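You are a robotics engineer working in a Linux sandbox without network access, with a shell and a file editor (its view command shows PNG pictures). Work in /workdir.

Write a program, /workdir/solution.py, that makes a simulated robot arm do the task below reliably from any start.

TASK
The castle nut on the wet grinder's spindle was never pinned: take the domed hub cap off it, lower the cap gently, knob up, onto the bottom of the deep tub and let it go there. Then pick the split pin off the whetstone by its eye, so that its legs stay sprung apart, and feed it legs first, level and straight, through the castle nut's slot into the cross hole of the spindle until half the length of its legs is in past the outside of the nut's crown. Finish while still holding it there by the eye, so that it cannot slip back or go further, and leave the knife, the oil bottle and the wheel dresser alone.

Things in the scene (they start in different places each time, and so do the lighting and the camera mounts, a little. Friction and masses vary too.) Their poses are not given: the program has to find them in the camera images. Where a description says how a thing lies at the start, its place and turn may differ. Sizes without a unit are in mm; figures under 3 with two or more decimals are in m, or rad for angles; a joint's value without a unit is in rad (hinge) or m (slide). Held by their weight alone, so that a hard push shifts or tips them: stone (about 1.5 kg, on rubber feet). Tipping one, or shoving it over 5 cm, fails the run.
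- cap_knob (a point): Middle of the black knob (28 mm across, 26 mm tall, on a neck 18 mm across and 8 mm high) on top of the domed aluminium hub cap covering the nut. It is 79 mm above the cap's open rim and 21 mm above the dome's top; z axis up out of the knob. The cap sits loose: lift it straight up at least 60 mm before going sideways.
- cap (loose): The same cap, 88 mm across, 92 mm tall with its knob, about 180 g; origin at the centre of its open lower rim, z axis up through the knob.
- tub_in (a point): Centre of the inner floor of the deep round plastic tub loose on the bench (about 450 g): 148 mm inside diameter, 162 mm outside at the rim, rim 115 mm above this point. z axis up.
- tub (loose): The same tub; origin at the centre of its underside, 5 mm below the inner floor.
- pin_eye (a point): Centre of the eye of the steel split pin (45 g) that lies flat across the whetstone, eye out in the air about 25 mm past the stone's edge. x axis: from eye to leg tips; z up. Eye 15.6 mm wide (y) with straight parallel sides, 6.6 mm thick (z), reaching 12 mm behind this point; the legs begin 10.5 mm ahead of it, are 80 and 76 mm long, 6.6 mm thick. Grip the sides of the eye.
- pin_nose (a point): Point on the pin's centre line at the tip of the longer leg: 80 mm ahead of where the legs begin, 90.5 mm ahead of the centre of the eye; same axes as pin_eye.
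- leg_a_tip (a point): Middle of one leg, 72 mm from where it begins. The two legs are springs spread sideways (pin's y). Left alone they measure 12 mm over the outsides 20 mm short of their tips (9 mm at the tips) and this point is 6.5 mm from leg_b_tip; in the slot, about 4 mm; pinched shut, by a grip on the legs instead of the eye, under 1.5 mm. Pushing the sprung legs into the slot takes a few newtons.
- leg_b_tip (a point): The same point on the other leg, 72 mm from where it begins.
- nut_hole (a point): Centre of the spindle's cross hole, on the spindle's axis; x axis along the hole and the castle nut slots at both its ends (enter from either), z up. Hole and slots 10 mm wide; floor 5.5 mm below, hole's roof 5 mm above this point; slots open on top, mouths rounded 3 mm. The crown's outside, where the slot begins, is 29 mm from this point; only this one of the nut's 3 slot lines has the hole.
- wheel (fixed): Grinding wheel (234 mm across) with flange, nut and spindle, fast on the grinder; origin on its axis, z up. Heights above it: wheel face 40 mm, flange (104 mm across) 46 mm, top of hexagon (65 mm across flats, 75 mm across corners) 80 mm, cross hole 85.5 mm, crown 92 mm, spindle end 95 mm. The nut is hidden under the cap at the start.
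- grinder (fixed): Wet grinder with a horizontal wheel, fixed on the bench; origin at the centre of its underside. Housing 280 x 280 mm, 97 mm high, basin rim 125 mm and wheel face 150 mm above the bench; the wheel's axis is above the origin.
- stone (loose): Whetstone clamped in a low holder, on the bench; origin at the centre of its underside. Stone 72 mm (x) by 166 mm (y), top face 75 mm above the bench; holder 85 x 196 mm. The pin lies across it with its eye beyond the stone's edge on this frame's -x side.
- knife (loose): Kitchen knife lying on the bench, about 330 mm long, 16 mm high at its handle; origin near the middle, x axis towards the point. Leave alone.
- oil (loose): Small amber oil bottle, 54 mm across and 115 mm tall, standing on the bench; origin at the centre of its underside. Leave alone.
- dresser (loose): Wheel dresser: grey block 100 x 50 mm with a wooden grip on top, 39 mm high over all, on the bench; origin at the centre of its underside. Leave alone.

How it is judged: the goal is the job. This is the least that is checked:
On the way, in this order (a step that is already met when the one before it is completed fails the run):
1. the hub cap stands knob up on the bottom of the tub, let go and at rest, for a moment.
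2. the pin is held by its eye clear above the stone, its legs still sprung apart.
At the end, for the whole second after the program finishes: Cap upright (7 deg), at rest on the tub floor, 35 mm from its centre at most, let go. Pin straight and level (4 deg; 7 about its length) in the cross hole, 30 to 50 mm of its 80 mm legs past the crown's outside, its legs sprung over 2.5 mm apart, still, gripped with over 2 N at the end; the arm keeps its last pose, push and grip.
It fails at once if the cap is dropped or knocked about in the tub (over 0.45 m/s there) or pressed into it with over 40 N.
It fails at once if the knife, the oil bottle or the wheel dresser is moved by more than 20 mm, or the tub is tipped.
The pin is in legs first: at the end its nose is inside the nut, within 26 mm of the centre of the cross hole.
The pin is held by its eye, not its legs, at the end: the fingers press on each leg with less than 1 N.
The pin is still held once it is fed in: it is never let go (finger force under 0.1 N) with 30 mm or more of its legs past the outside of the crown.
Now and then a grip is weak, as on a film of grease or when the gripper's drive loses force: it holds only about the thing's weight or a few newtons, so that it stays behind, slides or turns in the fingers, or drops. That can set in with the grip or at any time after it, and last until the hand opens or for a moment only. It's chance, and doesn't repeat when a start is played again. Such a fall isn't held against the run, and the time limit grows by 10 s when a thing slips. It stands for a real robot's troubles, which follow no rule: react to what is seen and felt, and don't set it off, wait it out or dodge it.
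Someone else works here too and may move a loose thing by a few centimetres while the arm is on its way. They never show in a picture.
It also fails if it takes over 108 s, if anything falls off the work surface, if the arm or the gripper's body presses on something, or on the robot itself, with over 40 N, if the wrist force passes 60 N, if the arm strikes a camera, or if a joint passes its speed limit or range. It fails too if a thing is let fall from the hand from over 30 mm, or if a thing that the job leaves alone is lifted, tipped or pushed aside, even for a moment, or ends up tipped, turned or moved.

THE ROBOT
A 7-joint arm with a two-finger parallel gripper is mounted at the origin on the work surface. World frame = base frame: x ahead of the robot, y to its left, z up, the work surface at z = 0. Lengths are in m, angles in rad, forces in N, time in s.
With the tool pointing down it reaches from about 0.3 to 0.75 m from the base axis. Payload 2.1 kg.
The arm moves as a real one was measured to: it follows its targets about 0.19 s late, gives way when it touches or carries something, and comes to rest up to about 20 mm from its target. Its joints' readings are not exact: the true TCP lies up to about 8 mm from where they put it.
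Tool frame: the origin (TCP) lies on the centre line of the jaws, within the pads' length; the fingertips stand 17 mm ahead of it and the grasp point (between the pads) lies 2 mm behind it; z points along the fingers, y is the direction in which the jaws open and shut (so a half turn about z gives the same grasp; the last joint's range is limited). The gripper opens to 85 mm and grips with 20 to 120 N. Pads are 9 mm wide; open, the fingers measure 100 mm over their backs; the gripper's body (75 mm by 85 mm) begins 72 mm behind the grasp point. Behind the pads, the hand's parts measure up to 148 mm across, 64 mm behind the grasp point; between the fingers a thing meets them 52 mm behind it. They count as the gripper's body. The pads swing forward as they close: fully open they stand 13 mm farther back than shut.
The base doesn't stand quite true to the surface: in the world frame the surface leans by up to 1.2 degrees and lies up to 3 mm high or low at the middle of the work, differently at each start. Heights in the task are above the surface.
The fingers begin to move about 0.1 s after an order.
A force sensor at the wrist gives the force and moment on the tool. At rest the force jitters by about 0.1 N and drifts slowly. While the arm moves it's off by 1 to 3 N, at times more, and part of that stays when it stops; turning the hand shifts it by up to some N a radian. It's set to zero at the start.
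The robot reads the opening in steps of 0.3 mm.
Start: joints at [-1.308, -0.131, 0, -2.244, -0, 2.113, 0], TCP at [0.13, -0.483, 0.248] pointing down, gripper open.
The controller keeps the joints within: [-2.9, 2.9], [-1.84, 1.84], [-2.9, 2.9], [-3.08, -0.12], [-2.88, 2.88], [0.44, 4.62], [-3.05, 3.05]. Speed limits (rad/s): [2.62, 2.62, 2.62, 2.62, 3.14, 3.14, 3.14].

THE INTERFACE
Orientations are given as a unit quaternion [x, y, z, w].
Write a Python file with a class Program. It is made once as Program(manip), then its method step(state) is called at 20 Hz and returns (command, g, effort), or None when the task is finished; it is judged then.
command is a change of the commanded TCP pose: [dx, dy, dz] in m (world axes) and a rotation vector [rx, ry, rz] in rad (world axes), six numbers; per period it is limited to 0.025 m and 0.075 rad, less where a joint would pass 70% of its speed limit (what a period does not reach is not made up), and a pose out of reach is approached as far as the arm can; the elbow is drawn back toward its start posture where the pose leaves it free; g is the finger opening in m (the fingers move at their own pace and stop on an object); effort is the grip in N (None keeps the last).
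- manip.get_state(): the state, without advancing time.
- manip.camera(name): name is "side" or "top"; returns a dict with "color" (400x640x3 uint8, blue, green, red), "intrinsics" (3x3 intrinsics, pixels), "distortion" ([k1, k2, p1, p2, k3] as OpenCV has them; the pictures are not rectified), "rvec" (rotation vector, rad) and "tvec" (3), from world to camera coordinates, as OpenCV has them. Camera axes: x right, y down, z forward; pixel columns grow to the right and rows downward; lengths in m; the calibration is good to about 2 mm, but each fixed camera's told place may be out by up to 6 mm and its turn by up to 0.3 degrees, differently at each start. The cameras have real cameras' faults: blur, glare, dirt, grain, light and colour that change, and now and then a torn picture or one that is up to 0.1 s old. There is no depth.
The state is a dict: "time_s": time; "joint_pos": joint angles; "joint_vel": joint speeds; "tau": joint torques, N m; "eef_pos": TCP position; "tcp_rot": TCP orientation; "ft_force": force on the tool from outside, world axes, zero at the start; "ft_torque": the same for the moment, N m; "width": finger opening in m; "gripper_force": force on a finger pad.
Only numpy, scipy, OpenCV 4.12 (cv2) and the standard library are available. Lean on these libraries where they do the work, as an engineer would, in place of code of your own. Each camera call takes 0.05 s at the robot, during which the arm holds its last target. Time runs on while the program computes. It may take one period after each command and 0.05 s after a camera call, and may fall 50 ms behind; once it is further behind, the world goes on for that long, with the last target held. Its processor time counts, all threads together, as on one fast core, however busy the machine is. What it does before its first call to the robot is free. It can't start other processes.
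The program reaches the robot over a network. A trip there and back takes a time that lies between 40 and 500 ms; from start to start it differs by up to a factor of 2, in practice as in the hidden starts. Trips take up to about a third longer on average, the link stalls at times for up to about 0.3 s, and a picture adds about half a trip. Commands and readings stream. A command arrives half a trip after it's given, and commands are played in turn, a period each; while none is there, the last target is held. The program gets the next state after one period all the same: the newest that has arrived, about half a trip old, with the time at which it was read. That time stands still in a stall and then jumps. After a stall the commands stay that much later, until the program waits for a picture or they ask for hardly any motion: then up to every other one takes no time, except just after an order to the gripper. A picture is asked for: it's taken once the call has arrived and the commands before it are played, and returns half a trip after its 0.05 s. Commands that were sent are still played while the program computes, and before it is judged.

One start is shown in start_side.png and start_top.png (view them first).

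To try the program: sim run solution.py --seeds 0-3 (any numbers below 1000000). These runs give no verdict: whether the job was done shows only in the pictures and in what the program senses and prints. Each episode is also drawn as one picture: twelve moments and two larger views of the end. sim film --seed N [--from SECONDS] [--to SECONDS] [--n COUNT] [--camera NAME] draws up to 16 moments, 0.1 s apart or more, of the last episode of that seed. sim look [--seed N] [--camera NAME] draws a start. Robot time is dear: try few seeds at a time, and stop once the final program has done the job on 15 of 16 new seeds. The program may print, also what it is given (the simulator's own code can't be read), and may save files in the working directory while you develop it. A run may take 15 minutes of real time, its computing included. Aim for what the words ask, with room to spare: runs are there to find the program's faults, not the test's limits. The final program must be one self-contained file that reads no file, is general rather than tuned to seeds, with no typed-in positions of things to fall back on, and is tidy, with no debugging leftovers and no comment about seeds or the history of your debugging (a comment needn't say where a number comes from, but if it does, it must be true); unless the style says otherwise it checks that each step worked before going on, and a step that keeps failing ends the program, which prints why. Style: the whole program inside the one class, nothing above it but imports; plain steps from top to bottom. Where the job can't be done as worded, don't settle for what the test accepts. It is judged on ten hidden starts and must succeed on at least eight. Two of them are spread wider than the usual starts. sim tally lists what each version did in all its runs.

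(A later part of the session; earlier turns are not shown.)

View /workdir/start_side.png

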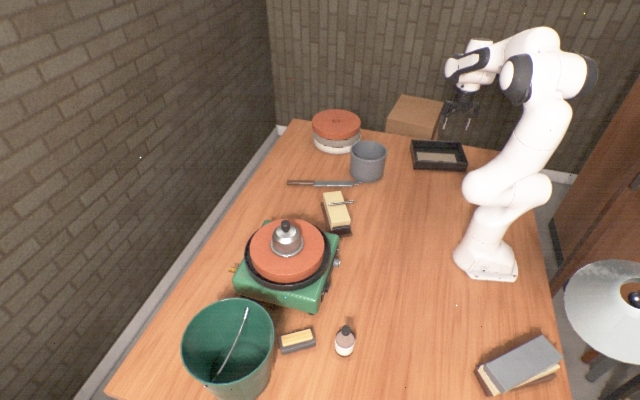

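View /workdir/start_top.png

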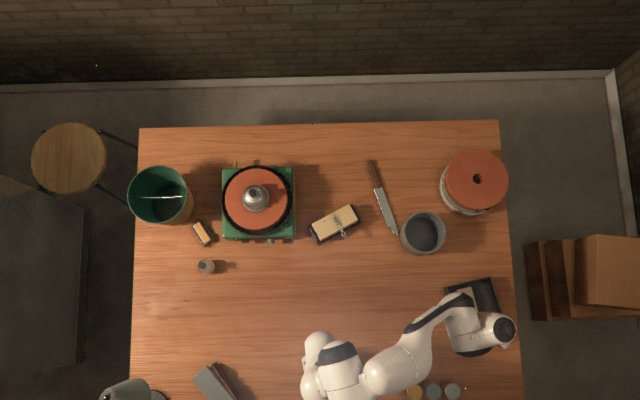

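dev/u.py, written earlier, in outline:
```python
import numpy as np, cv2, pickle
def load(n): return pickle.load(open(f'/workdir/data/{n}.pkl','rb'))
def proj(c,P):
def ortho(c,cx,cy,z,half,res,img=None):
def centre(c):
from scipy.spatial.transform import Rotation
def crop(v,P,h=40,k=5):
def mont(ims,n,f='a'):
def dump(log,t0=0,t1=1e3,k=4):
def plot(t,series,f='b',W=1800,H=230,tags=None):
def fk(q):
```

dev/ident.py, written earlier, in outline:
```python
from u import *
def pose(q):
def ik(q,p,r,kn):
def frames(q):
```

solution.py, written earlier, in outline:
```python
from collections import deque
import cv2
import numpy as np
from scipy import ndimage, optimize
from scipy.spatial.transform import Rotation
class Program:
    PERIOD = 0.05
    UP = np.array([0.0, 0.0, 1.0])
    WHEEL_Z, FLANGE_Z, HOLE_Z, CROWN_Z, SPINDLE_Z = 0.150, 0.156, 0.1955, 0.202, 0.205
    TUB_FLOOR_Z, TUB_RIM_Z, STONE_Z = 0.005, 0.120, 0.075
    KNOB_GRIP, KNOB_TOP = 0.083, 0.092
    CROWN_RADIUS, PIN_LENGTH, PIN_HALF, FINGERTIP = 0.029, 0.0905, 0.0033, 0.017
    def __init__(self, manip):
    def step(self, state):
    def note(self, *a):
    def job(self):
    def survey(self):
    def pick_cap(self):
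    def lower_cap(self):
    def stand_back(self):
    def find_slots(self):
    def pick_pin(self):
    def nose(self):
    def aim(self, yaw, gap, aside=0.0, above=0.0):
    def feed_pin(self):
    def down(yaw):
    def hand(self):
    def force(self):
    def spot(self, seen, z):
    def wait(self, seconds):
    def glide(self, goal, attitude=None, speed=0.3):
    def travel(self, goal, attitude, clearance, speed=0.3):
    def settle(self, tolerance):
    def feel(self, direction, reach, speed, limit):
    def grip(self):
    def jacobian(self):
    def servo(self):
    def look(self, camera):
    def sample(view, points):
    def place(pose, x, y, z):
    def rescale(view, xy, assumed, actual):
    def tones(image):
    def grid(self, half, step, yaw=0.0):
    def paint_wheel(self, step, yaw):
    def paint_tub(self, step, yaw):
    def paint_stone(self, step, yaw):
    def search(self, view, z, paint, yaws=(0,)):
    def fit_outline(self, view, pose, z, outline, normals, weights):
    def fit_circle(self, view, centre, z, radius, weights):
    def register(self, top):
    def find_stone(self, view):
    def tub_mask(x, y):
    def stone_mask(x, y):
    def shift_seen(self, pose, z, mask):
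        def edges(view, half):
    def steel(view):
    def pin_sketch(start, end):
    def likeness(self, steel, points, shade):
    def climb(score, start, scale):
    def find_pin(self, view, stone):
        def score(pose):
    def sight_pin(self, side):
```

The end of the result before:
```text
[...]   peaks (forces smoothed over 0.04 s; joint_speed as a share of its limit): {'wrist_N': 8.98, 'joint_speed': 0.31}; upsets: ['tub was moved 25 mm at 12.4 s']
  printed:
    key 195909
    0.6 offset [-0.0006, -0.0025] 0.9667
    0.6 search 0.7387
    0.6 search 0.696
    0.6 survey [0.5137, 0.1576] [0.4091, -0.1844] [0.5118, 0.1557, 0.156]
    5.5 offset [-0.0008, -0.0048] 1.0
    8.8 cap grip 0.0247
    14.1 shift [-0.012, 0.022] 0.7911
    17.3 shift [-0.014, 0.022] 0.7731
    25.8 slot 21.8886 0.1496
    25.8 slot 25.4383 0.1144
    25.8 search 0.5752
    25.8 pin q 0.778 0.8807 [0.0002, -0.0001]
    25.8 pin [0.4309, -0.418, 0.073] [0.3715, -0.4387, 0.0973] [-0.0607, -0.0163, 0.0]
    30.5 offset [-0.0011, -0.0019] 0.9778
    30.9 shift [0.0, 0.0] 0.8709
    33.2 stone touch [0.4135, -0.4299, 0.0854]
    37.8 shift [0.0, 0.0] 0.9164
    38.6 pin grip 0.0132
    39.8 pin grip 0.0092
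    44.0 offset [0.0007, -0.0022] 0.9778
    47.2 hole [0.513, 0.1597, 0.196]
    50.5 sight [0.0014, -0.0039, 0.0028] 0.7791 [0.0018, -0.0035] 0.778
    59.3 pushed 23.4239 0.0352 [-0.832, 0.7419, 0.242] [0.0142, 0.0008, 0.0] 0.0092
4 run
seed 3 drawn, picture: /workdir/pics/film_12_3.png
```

```bash
cd /workdir; cat > dev/pl.py <<'E'
from u import *
import sys
log,pics,notes=load('run'+sys.argv[1]); t0,t1=map(float,sys.argv[2:4])
L=[l for l in log if t0<l['time_s']<t1]; g=lambda k:np.array([l[k] for l in L])
print([(round(a['time_s'],1),a['tag']) for a,b in zip(L[1:],L) if a['tag']!=b['tag']])
x=Rotation.from_quat(L[len(L)*2//3]['cr']).apply([1,0,0]); F=Rotation.from_euler('z',-np.arctan2(x[1],x[0])); o=L[len(L)*2//3]['cp']
P,G,S=[F.apply(g(k)-o)*1e3 for k in('eef_pos','cp','sp')]
plot(g('time_s'),[(n+' meas,goal,sent',np.c_[P[:,i],G[:,i],S[:,i]]) for i,n in enumerate('xyz')]+[('rot',np.clip(F.apply(np.degrees((Rotation.from_quat(g('tcp_rot'))*Rotation.from_quat(g('cr')).inv()).as_rotvec())),-4,4)),('F',F.apply(g('ft_force')-np.median(g('ft_force'),0))),('T',F.apply(g('ft_torque')-np.median(g('ft_torque'),0))),('w,gf/10',np.c_[g('width')*1e3,g('gripper_force')/10])],sys.argv[4] if len(sys.argv)>4 else 'b',H=170,W=1400)
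E
python3 dev/pl.py 2 50 70; cat > dev/v9.py <<'E'
from u import *
ims=[]
for s in range(4):
    log,pics,notes=load(f'run{s}')
    P=[p for p in pics if p[0]=='side' and 'hole' in p[3]][:5]
    ims+=[crop(p[1],p[3]['hole']-[.02,0,0],45,4) for p in P]
mont(ims,5)
E
python3 dev/v9.py
```

View /workdir/pics/b.png

View /workdir/pics/a.png

```text
[(50.2, 'feed_pin/feel'), (53.5, 'feed_pin/feel/glide'), (53.6, 'feed_pin/glide'), (53.9, 'feed_pin/travel/glide'), (55.2, 'feed_pin/settle'), (58.2, 'feed_pin/glide'), (59.5, 'feed_pin/settle'), (62.5, 'feed_pin'), (67.0, 'feed_pin/wait'), (67.6, 'feed_pin/glide'), (69.5, 'feed_pin/travel/glide')]
```

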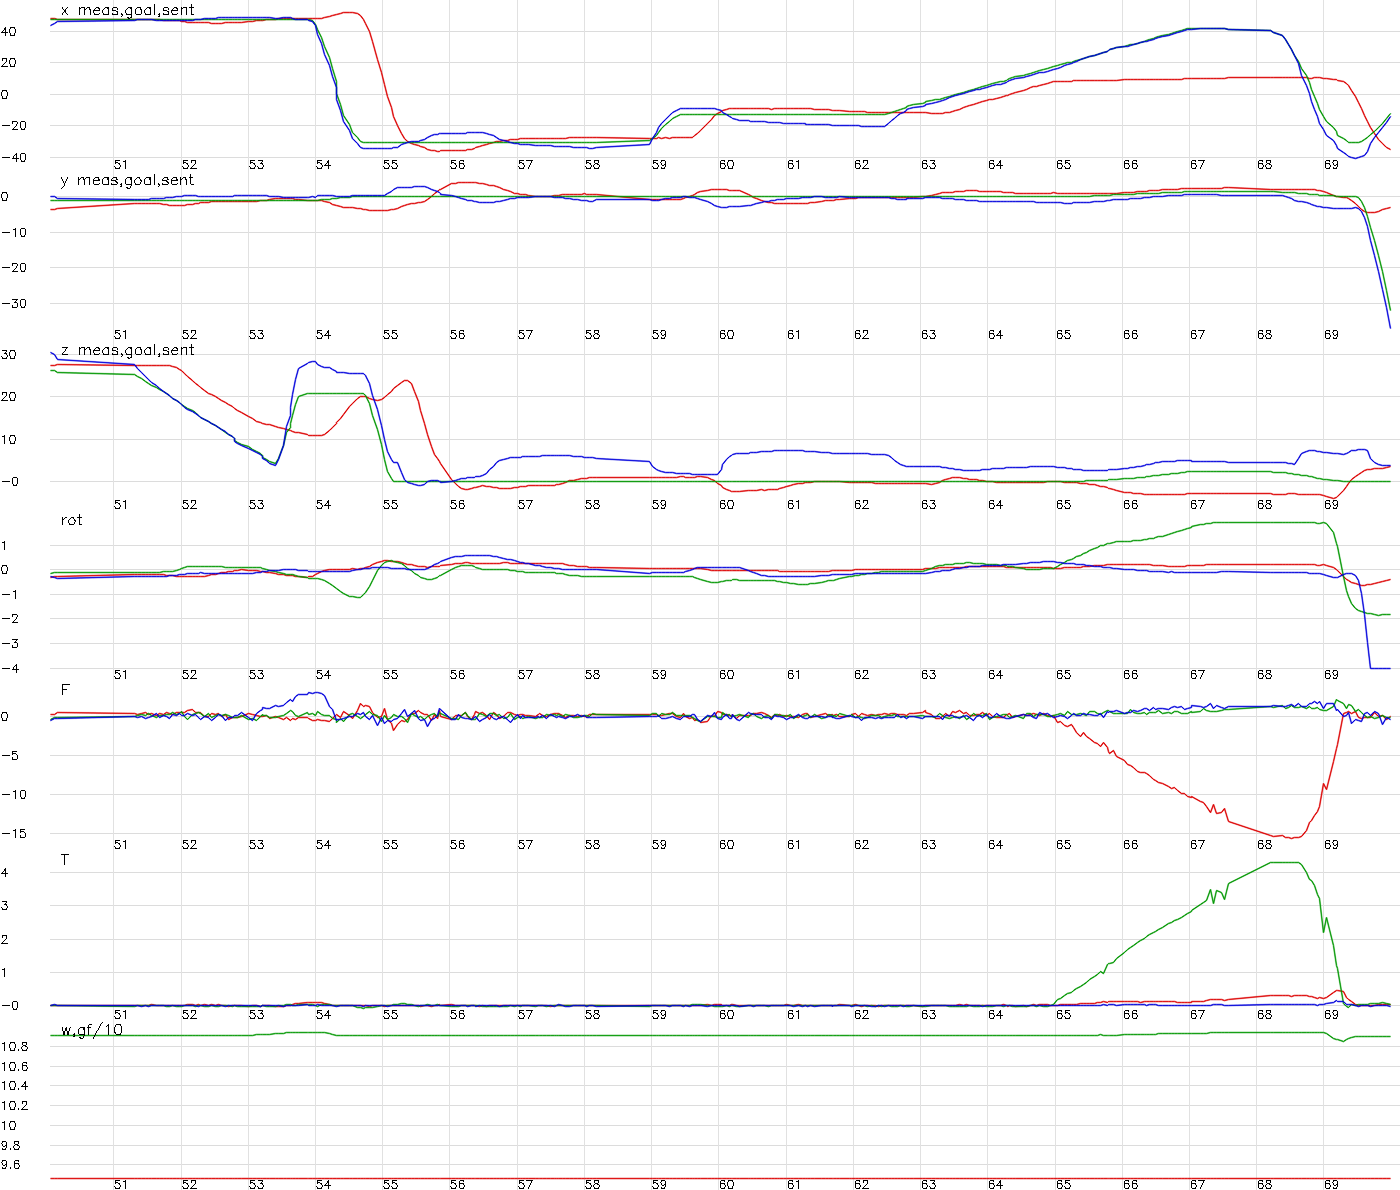

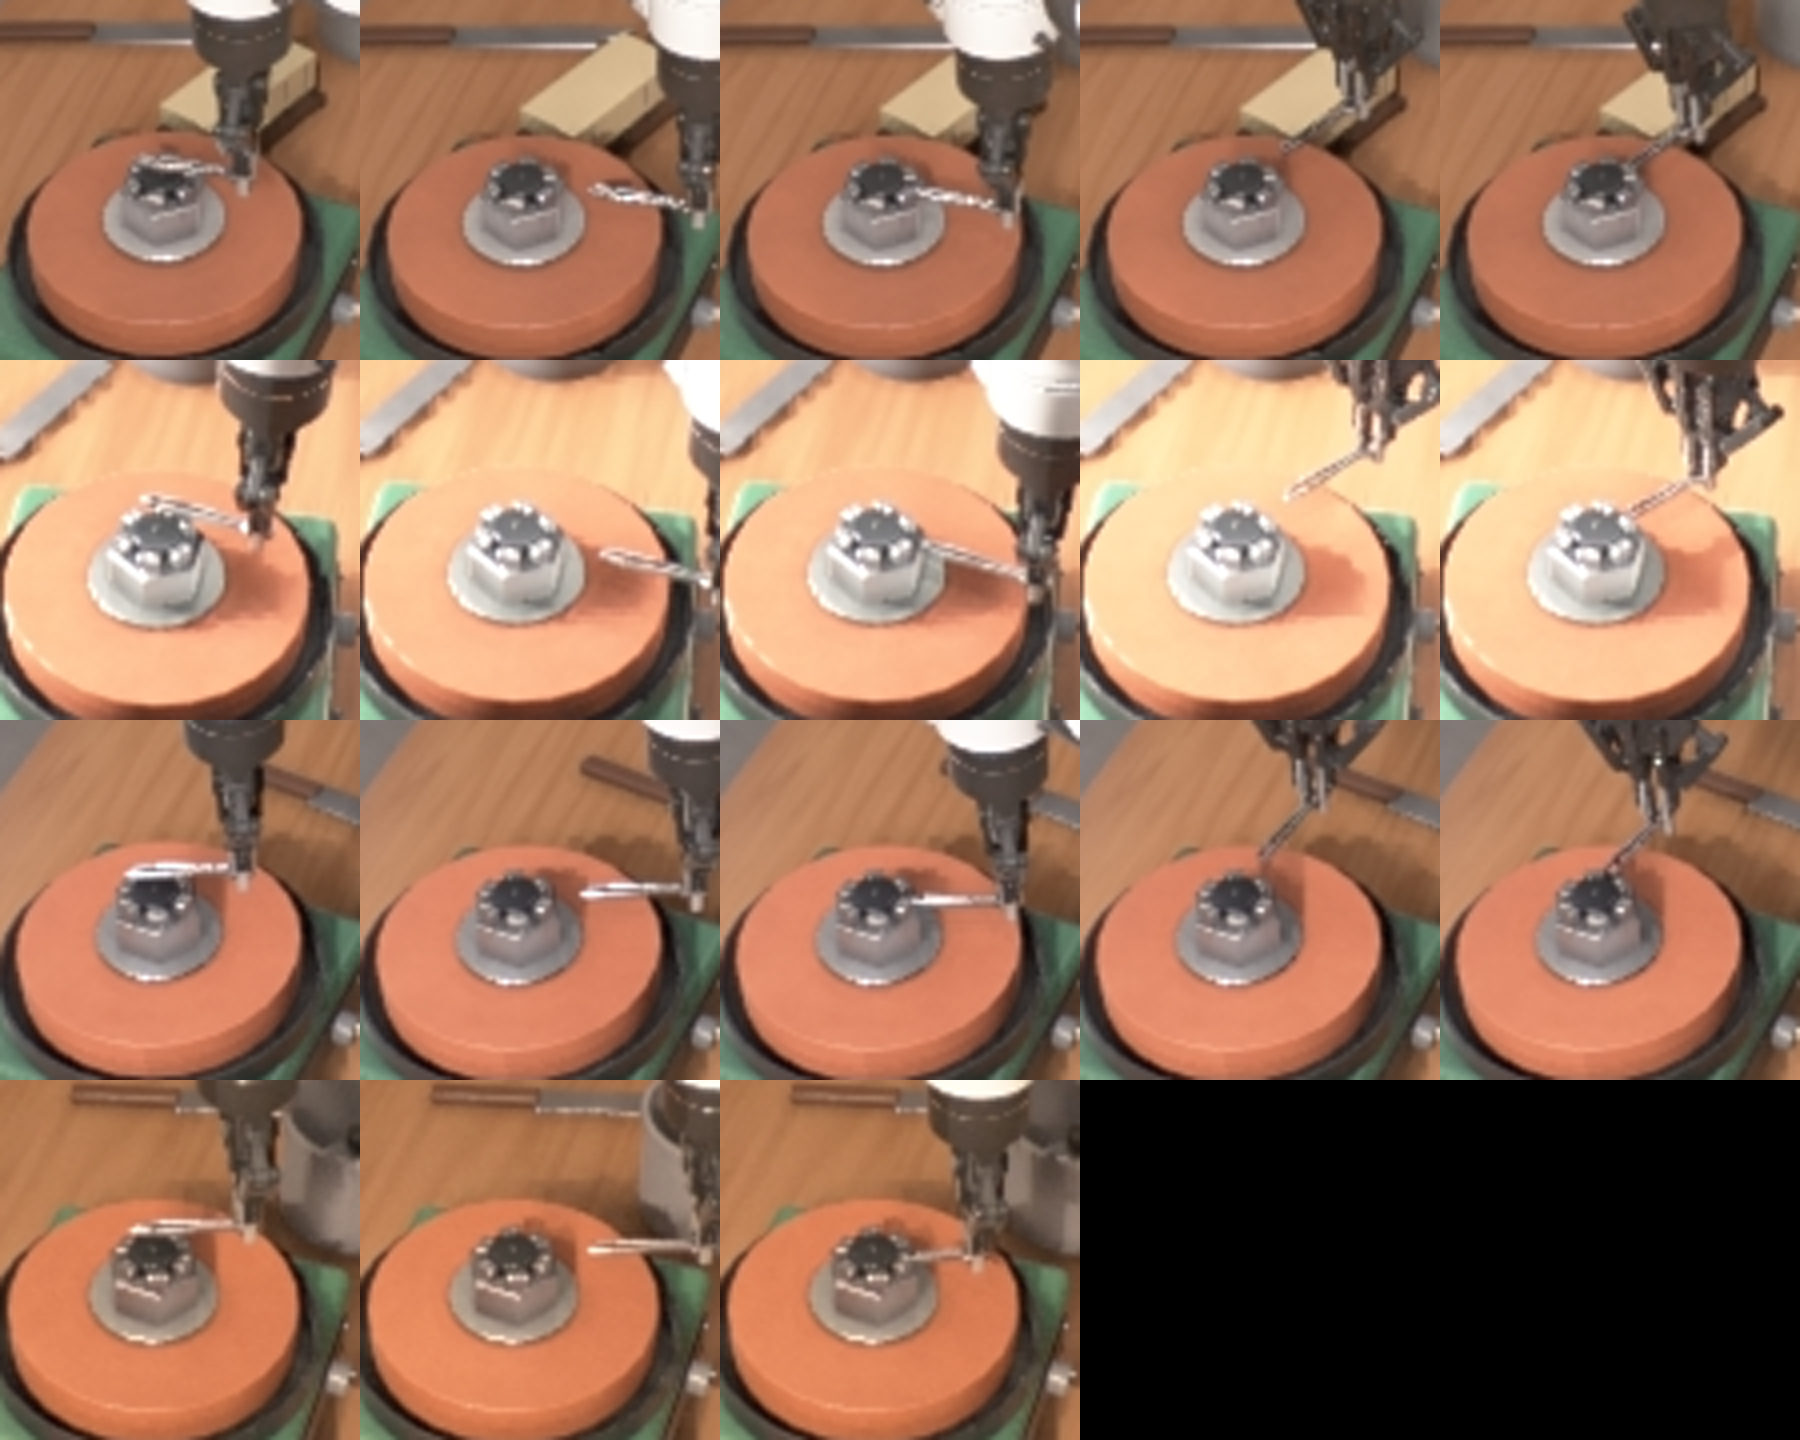

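```bash
cd /workdir; cat > dev/v10.py <<'E'
from u import *
import sys; sys.path.insert(0,'/workdir')
from solution import Program
ims=[]
for s in range(4):
    log,pics,notes=load(f'run{s}')
    for tag in ('pick_pin/feel','feed_pin/feel'):
        I=[i for i,l in enumerate(log) if l['tag']==tag]; f0=np.mean([l['ft_force'] for l in log[I[0]:I[0]+10]],0)
        print(s,tag,' '.join('%.1f/%.1f'%(l['eef_pos'][2]*1e3,(l['ft_force']-f0)[2]) for l in log[I[-1]-12:I[-1]+24:2]))
    P=[p for p in pics if p[0]=='side' and 'hole' in p[3]][:4]
    for p in (P+P[-1:])[:4]:
        st=p[2]; a=p[3]; R=Rotation.from_quat(st['tcp_rot'])
        x,y=np.meshgrid(np.arange(-.02,.12,.0003),np.arange(-.03,.03,.0003))
        pts=R.apply(np.stack([x,y,0*x],-1).reshape(-1,3)+a['eye']).reshape(*x.shape,3)+st['eef_pos']+np.r_[a['wheel_side'],.1955]-P[1][3]['hole']
        im=Program.sample(p[1],pts); im[100,::4]=(0,255,0); im[::4,368]=(0,255,0); im[::4,67]=(0,255,0); ims.append(im)
mont(ims,4)
E
python3 dev/v10.py; python3 dev/pl.py 3 49 62
```

View /workdir/pics/a.png

View /workdir/pics/b.png

```text
0 pick_pin/feel 104.7/0.0 103.5/0.4 101.6/0.3 98.2/0.7 96.2/0.4 94.4/-0.4 92.8/6.9 92.9/5.0 92.9/4.8 92.9/4.7 92.9/5.3 92.8/6.5 92.8/7.6 92.9/6.4 93.0/4.3 93.4/-0.2 95.0/-0.1 97.7/-0.3
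0 feed_pin/feel 222.1/0.2 221.1/-0.0 220.2/0.1 219.6/1.0 219.2/1.1 218.8/1.1 218.3/1.6 217.9/2.0 217.6/2.0 217.3/2.1 216.8/2.2 216.2/3.1 215.8/3.1 215.8/2.9 215.9/2.9 217.3/1.9 219.5/0.1 222.4/-0.0
1 pick_pin/feel 107.9/-0.3 105.4/-0.0 103.6/0.6 101.8/-0.1 99.7/0.1 98.0/-0.3 96.1/7.6 96.1/5.3 96.1/5.8 96.0/7.7 95.9/9.1 95.9/8.7 96.2/5.5 96.3/1.7 97.1/-0.1 99.7/-0.4 102.6/-0.1 104.2/-0.7
1 feed_pin/feel 220.1/0.1 219.3/0.7 218.9/1.1 218.6/0.6 218.2/1.2 217.8/1.4 217.2/1.6 216.8/2.3 216.3/2.7 215.7/2.9 215.2/3.4 215.2/3.1 215.5/2.5 217.0/1.0 219.6/-0.2 222.0/0.5 223.2/-0.2 224.3/0.1
2 pick_pin/feel 95.6/0.5 95.6/0.5 91.1/0.1 89.8/1.0 88.4/0.7 87.5/0.2 87.2/3.2 87.2/3.7 87.2/4.4 87.2/5.7 87.1/7.2 87.1/8.0 87.1/9.1 87.0/9.2 87.1/7.9 87.2/4.8 87.4/0.4 89.0/-0.4
2 feed_pin/feel 221.5/0.2 221.1/0.1 219.5/-0.0 218.4/0.4 217.9/0.9 217.7/1.0 217.4/1.4 216.8/1.4 216.3/2.2 216.2/1.9 215.8/2.8 215.2/3.0 215.1/3.2 215.2/3.0 216.3/1.4 217.9/-0.5 219.1/-0.3 221.8/0.1
3 pick_pin/feel 98.1/-0.2 96.1/-0.2 95.1/0.1 93.6/-0.3 91.1/-0.2 88.7/0.2 86.9/0.6 85.4/5.7 85.4/6.0 85.3/6.4 85.2/7.9 85.2/8.2 85.4/5.2 85.5/3.2 85.8/-0.5 88.1/-0.2 91.2/-0.2 93.2/-0.3
3 feed_pin/feel 218.3/0.2 217.1/0.1 216.4/-0.3 215.3/0.7 214.7/0.9 214.2/1.3 213.9/1.4 213.3/2.0 213.1/2.2 212.4/2.7 212.1/2.9 211.9/2.8 212.1/2.8 212.8/2.0 215.0/-0.2 216.8/-0.1 219.5/-0.5 220.7/0.4
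[(50.0, 'feed_pin/glide'), (51.1, 'feed_pin/settle'), (54.1, 'feed_pin'), (58.6, 'feed_pin/wait'), (59.3, '')]
```

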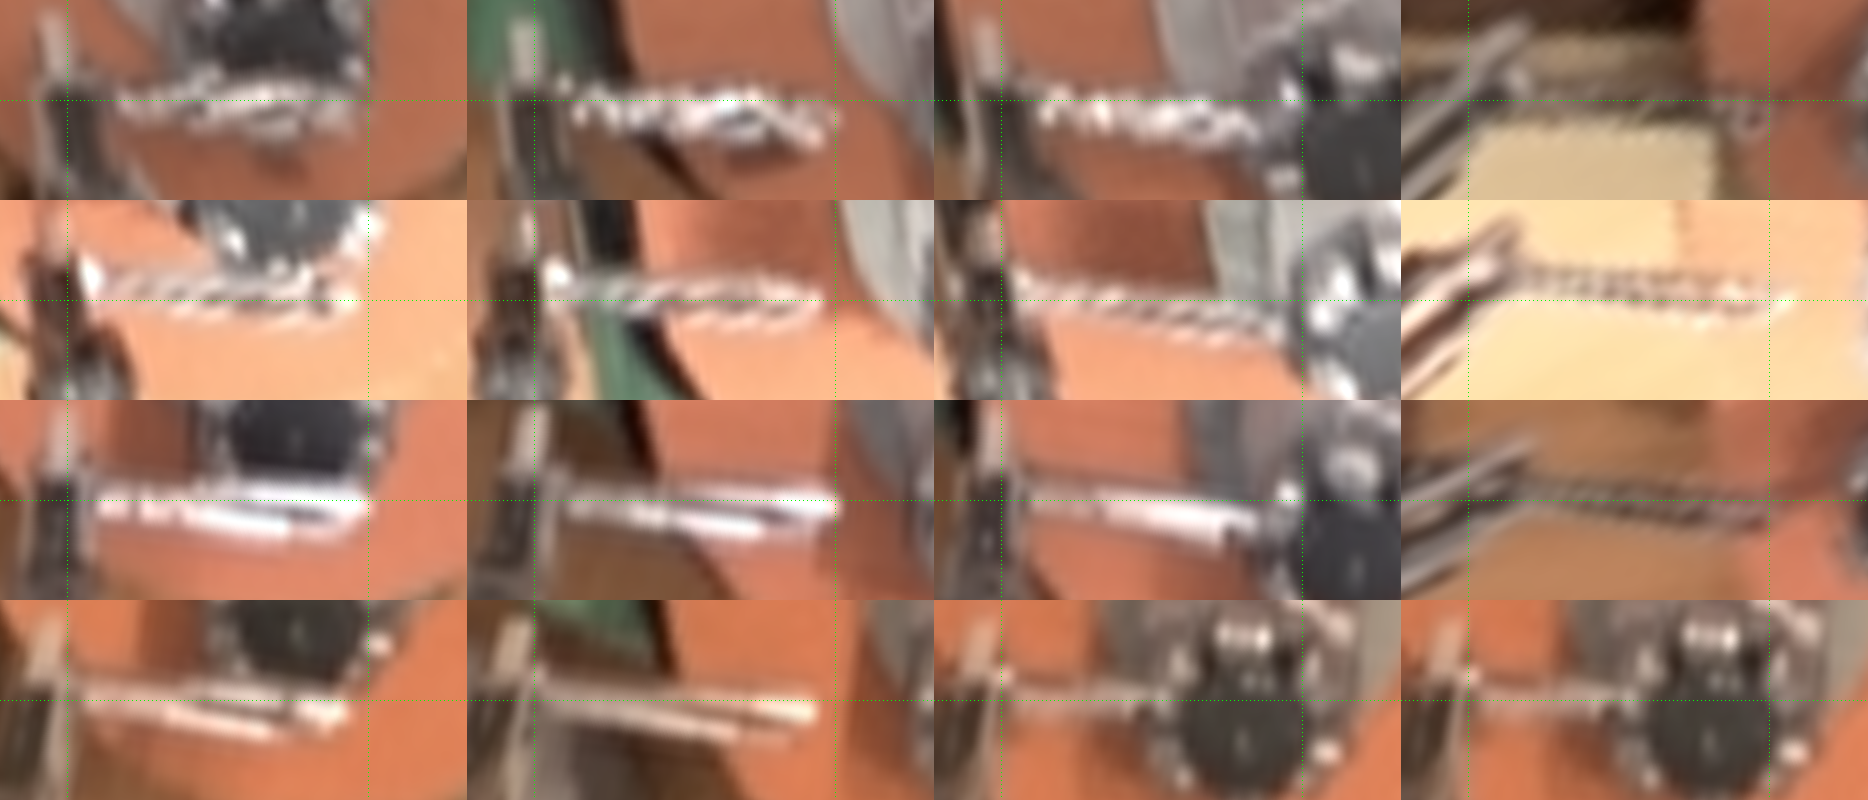

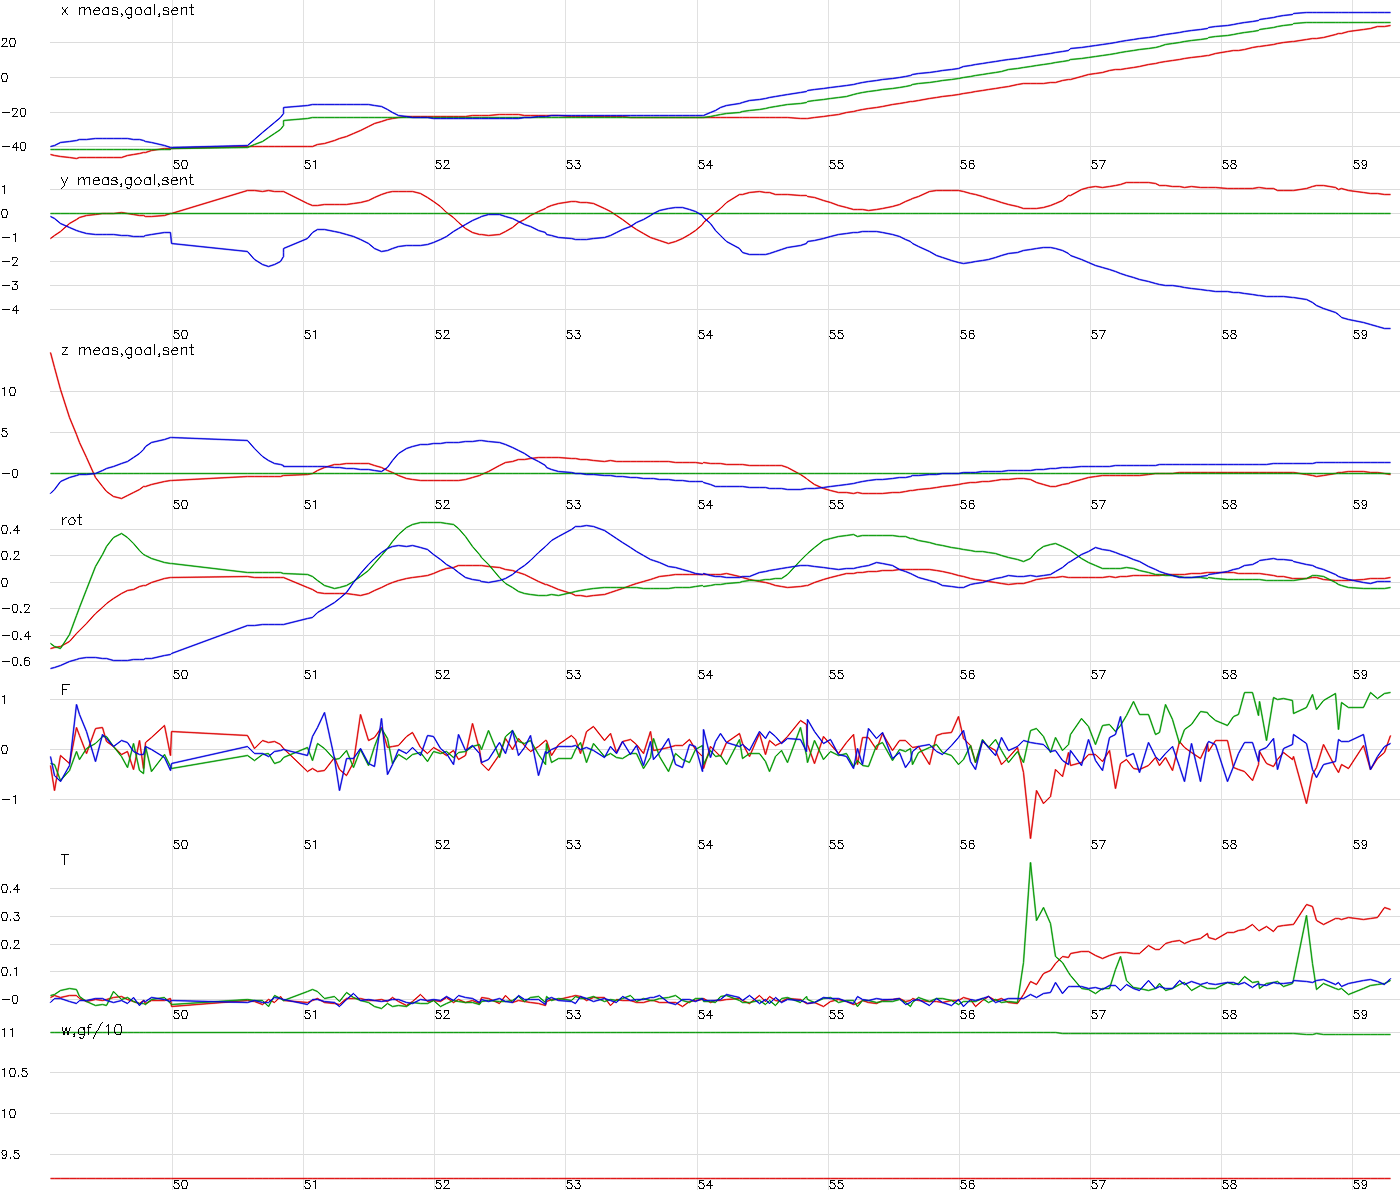

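```bash
cd /workdir; cat > dev/v11.py <<'E'
from ident import *
for s in range(4):
    log,pics,notes=load(f'run{s}')
    L=[l for l in log if l['tag'].endswith('settle') or l['tag'].endswith('glide')]; L=[l for l in L if 24<l['time_s']<(50,44,58,54)[s]]
    g=lambda k:np.array([l[k] for l in L]); G=np.array([dyn(l['joint_pos'])[1] for l in L]); tau=g('tau')-G; v=g('joint_vel'); o=[]
    for j in range(7):
        m=(abs(v[:,j])>.006)&(abs(v).max(1)<.1); q=g('joint_pos')[m]
        o.append(np.linalg.lstsq(np.c_[np.sign(v[m,j]),np.ones(m.sum()),G[m,j],q[:,1],q[:,3]],tau[m,j],rcond=1e-4)[0][0])
    print(np.array(o))
log,pics,notes=load('run2'); print([(round(a['time_s'],1),a['tag']) for a,b in zip(log[1:],log) if a['tag']!=b['tag'] and a['time_s']<51])
E
python3 dev/v11.py
```

```text
[0.48 1.1  1.26 1.03 0.73 0.71 0.46]
[  1.03   0.61 -93.59   0.98   0.11   0.77   0.06]
[0.56 1.06 1.11 0.89 0.7  0.78 0.55]
[1.02 1.2  1.65 1.02 0.58 0.74 0.47]
[(4.5, 'pick_cap/settle'), (6.1, 'pick_cap/glide'), (7.5, 'pick_cap/settle'), (10.2, 'pick_cap/grip'), (11.0, 'pick_cap/grip/wait'), (11.2, 'pick_cap/glide'), (12.4, 'pick_cap/settle'), (12.9, 'lower_cap/travel/glide'), (14.8, 'lower_cap/settle'), (16.2, 'lower_cap/glide'), (17.9, 'lower_cap/settle'), (18.5, 'lower_cap/glide'), (19.4, 'lower_cap/settle'), (20.1, 'lower_cap/glide'), (21.2, 'lower_cap/settle'), (21.9, 'lower_cap/feel'), (23.8, 'lower_cap/feel/glide'), (24.0, 'lower_cap/wait'), (24.8, 'lower_cap/glide'), (25.6, 'stand_back/travel/glide'), (28.1, 'stand_back/settle'), (28.5, 'pick_pin/travel/glide'), (31.9, 'pick_pin/settle'), (34.8, 'pick_pin/feel'), (38.2, 'pick_pin/feel/glide'), (38.6, 'pick_pin/glide'), (39.8, 'pick_pin/settle'), (42.8, 'pick_pin/grip'), (44.1, 'pick_pin/grip/wait'), (44.3, 'pick_pin/wait'), (44.6, 'pick_pin/glide'), (45.5, 'feed_pin/travel/glide'), (48.3, 'feed_pin/settle'), (50.2, 'feed_pin/feel')]
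```

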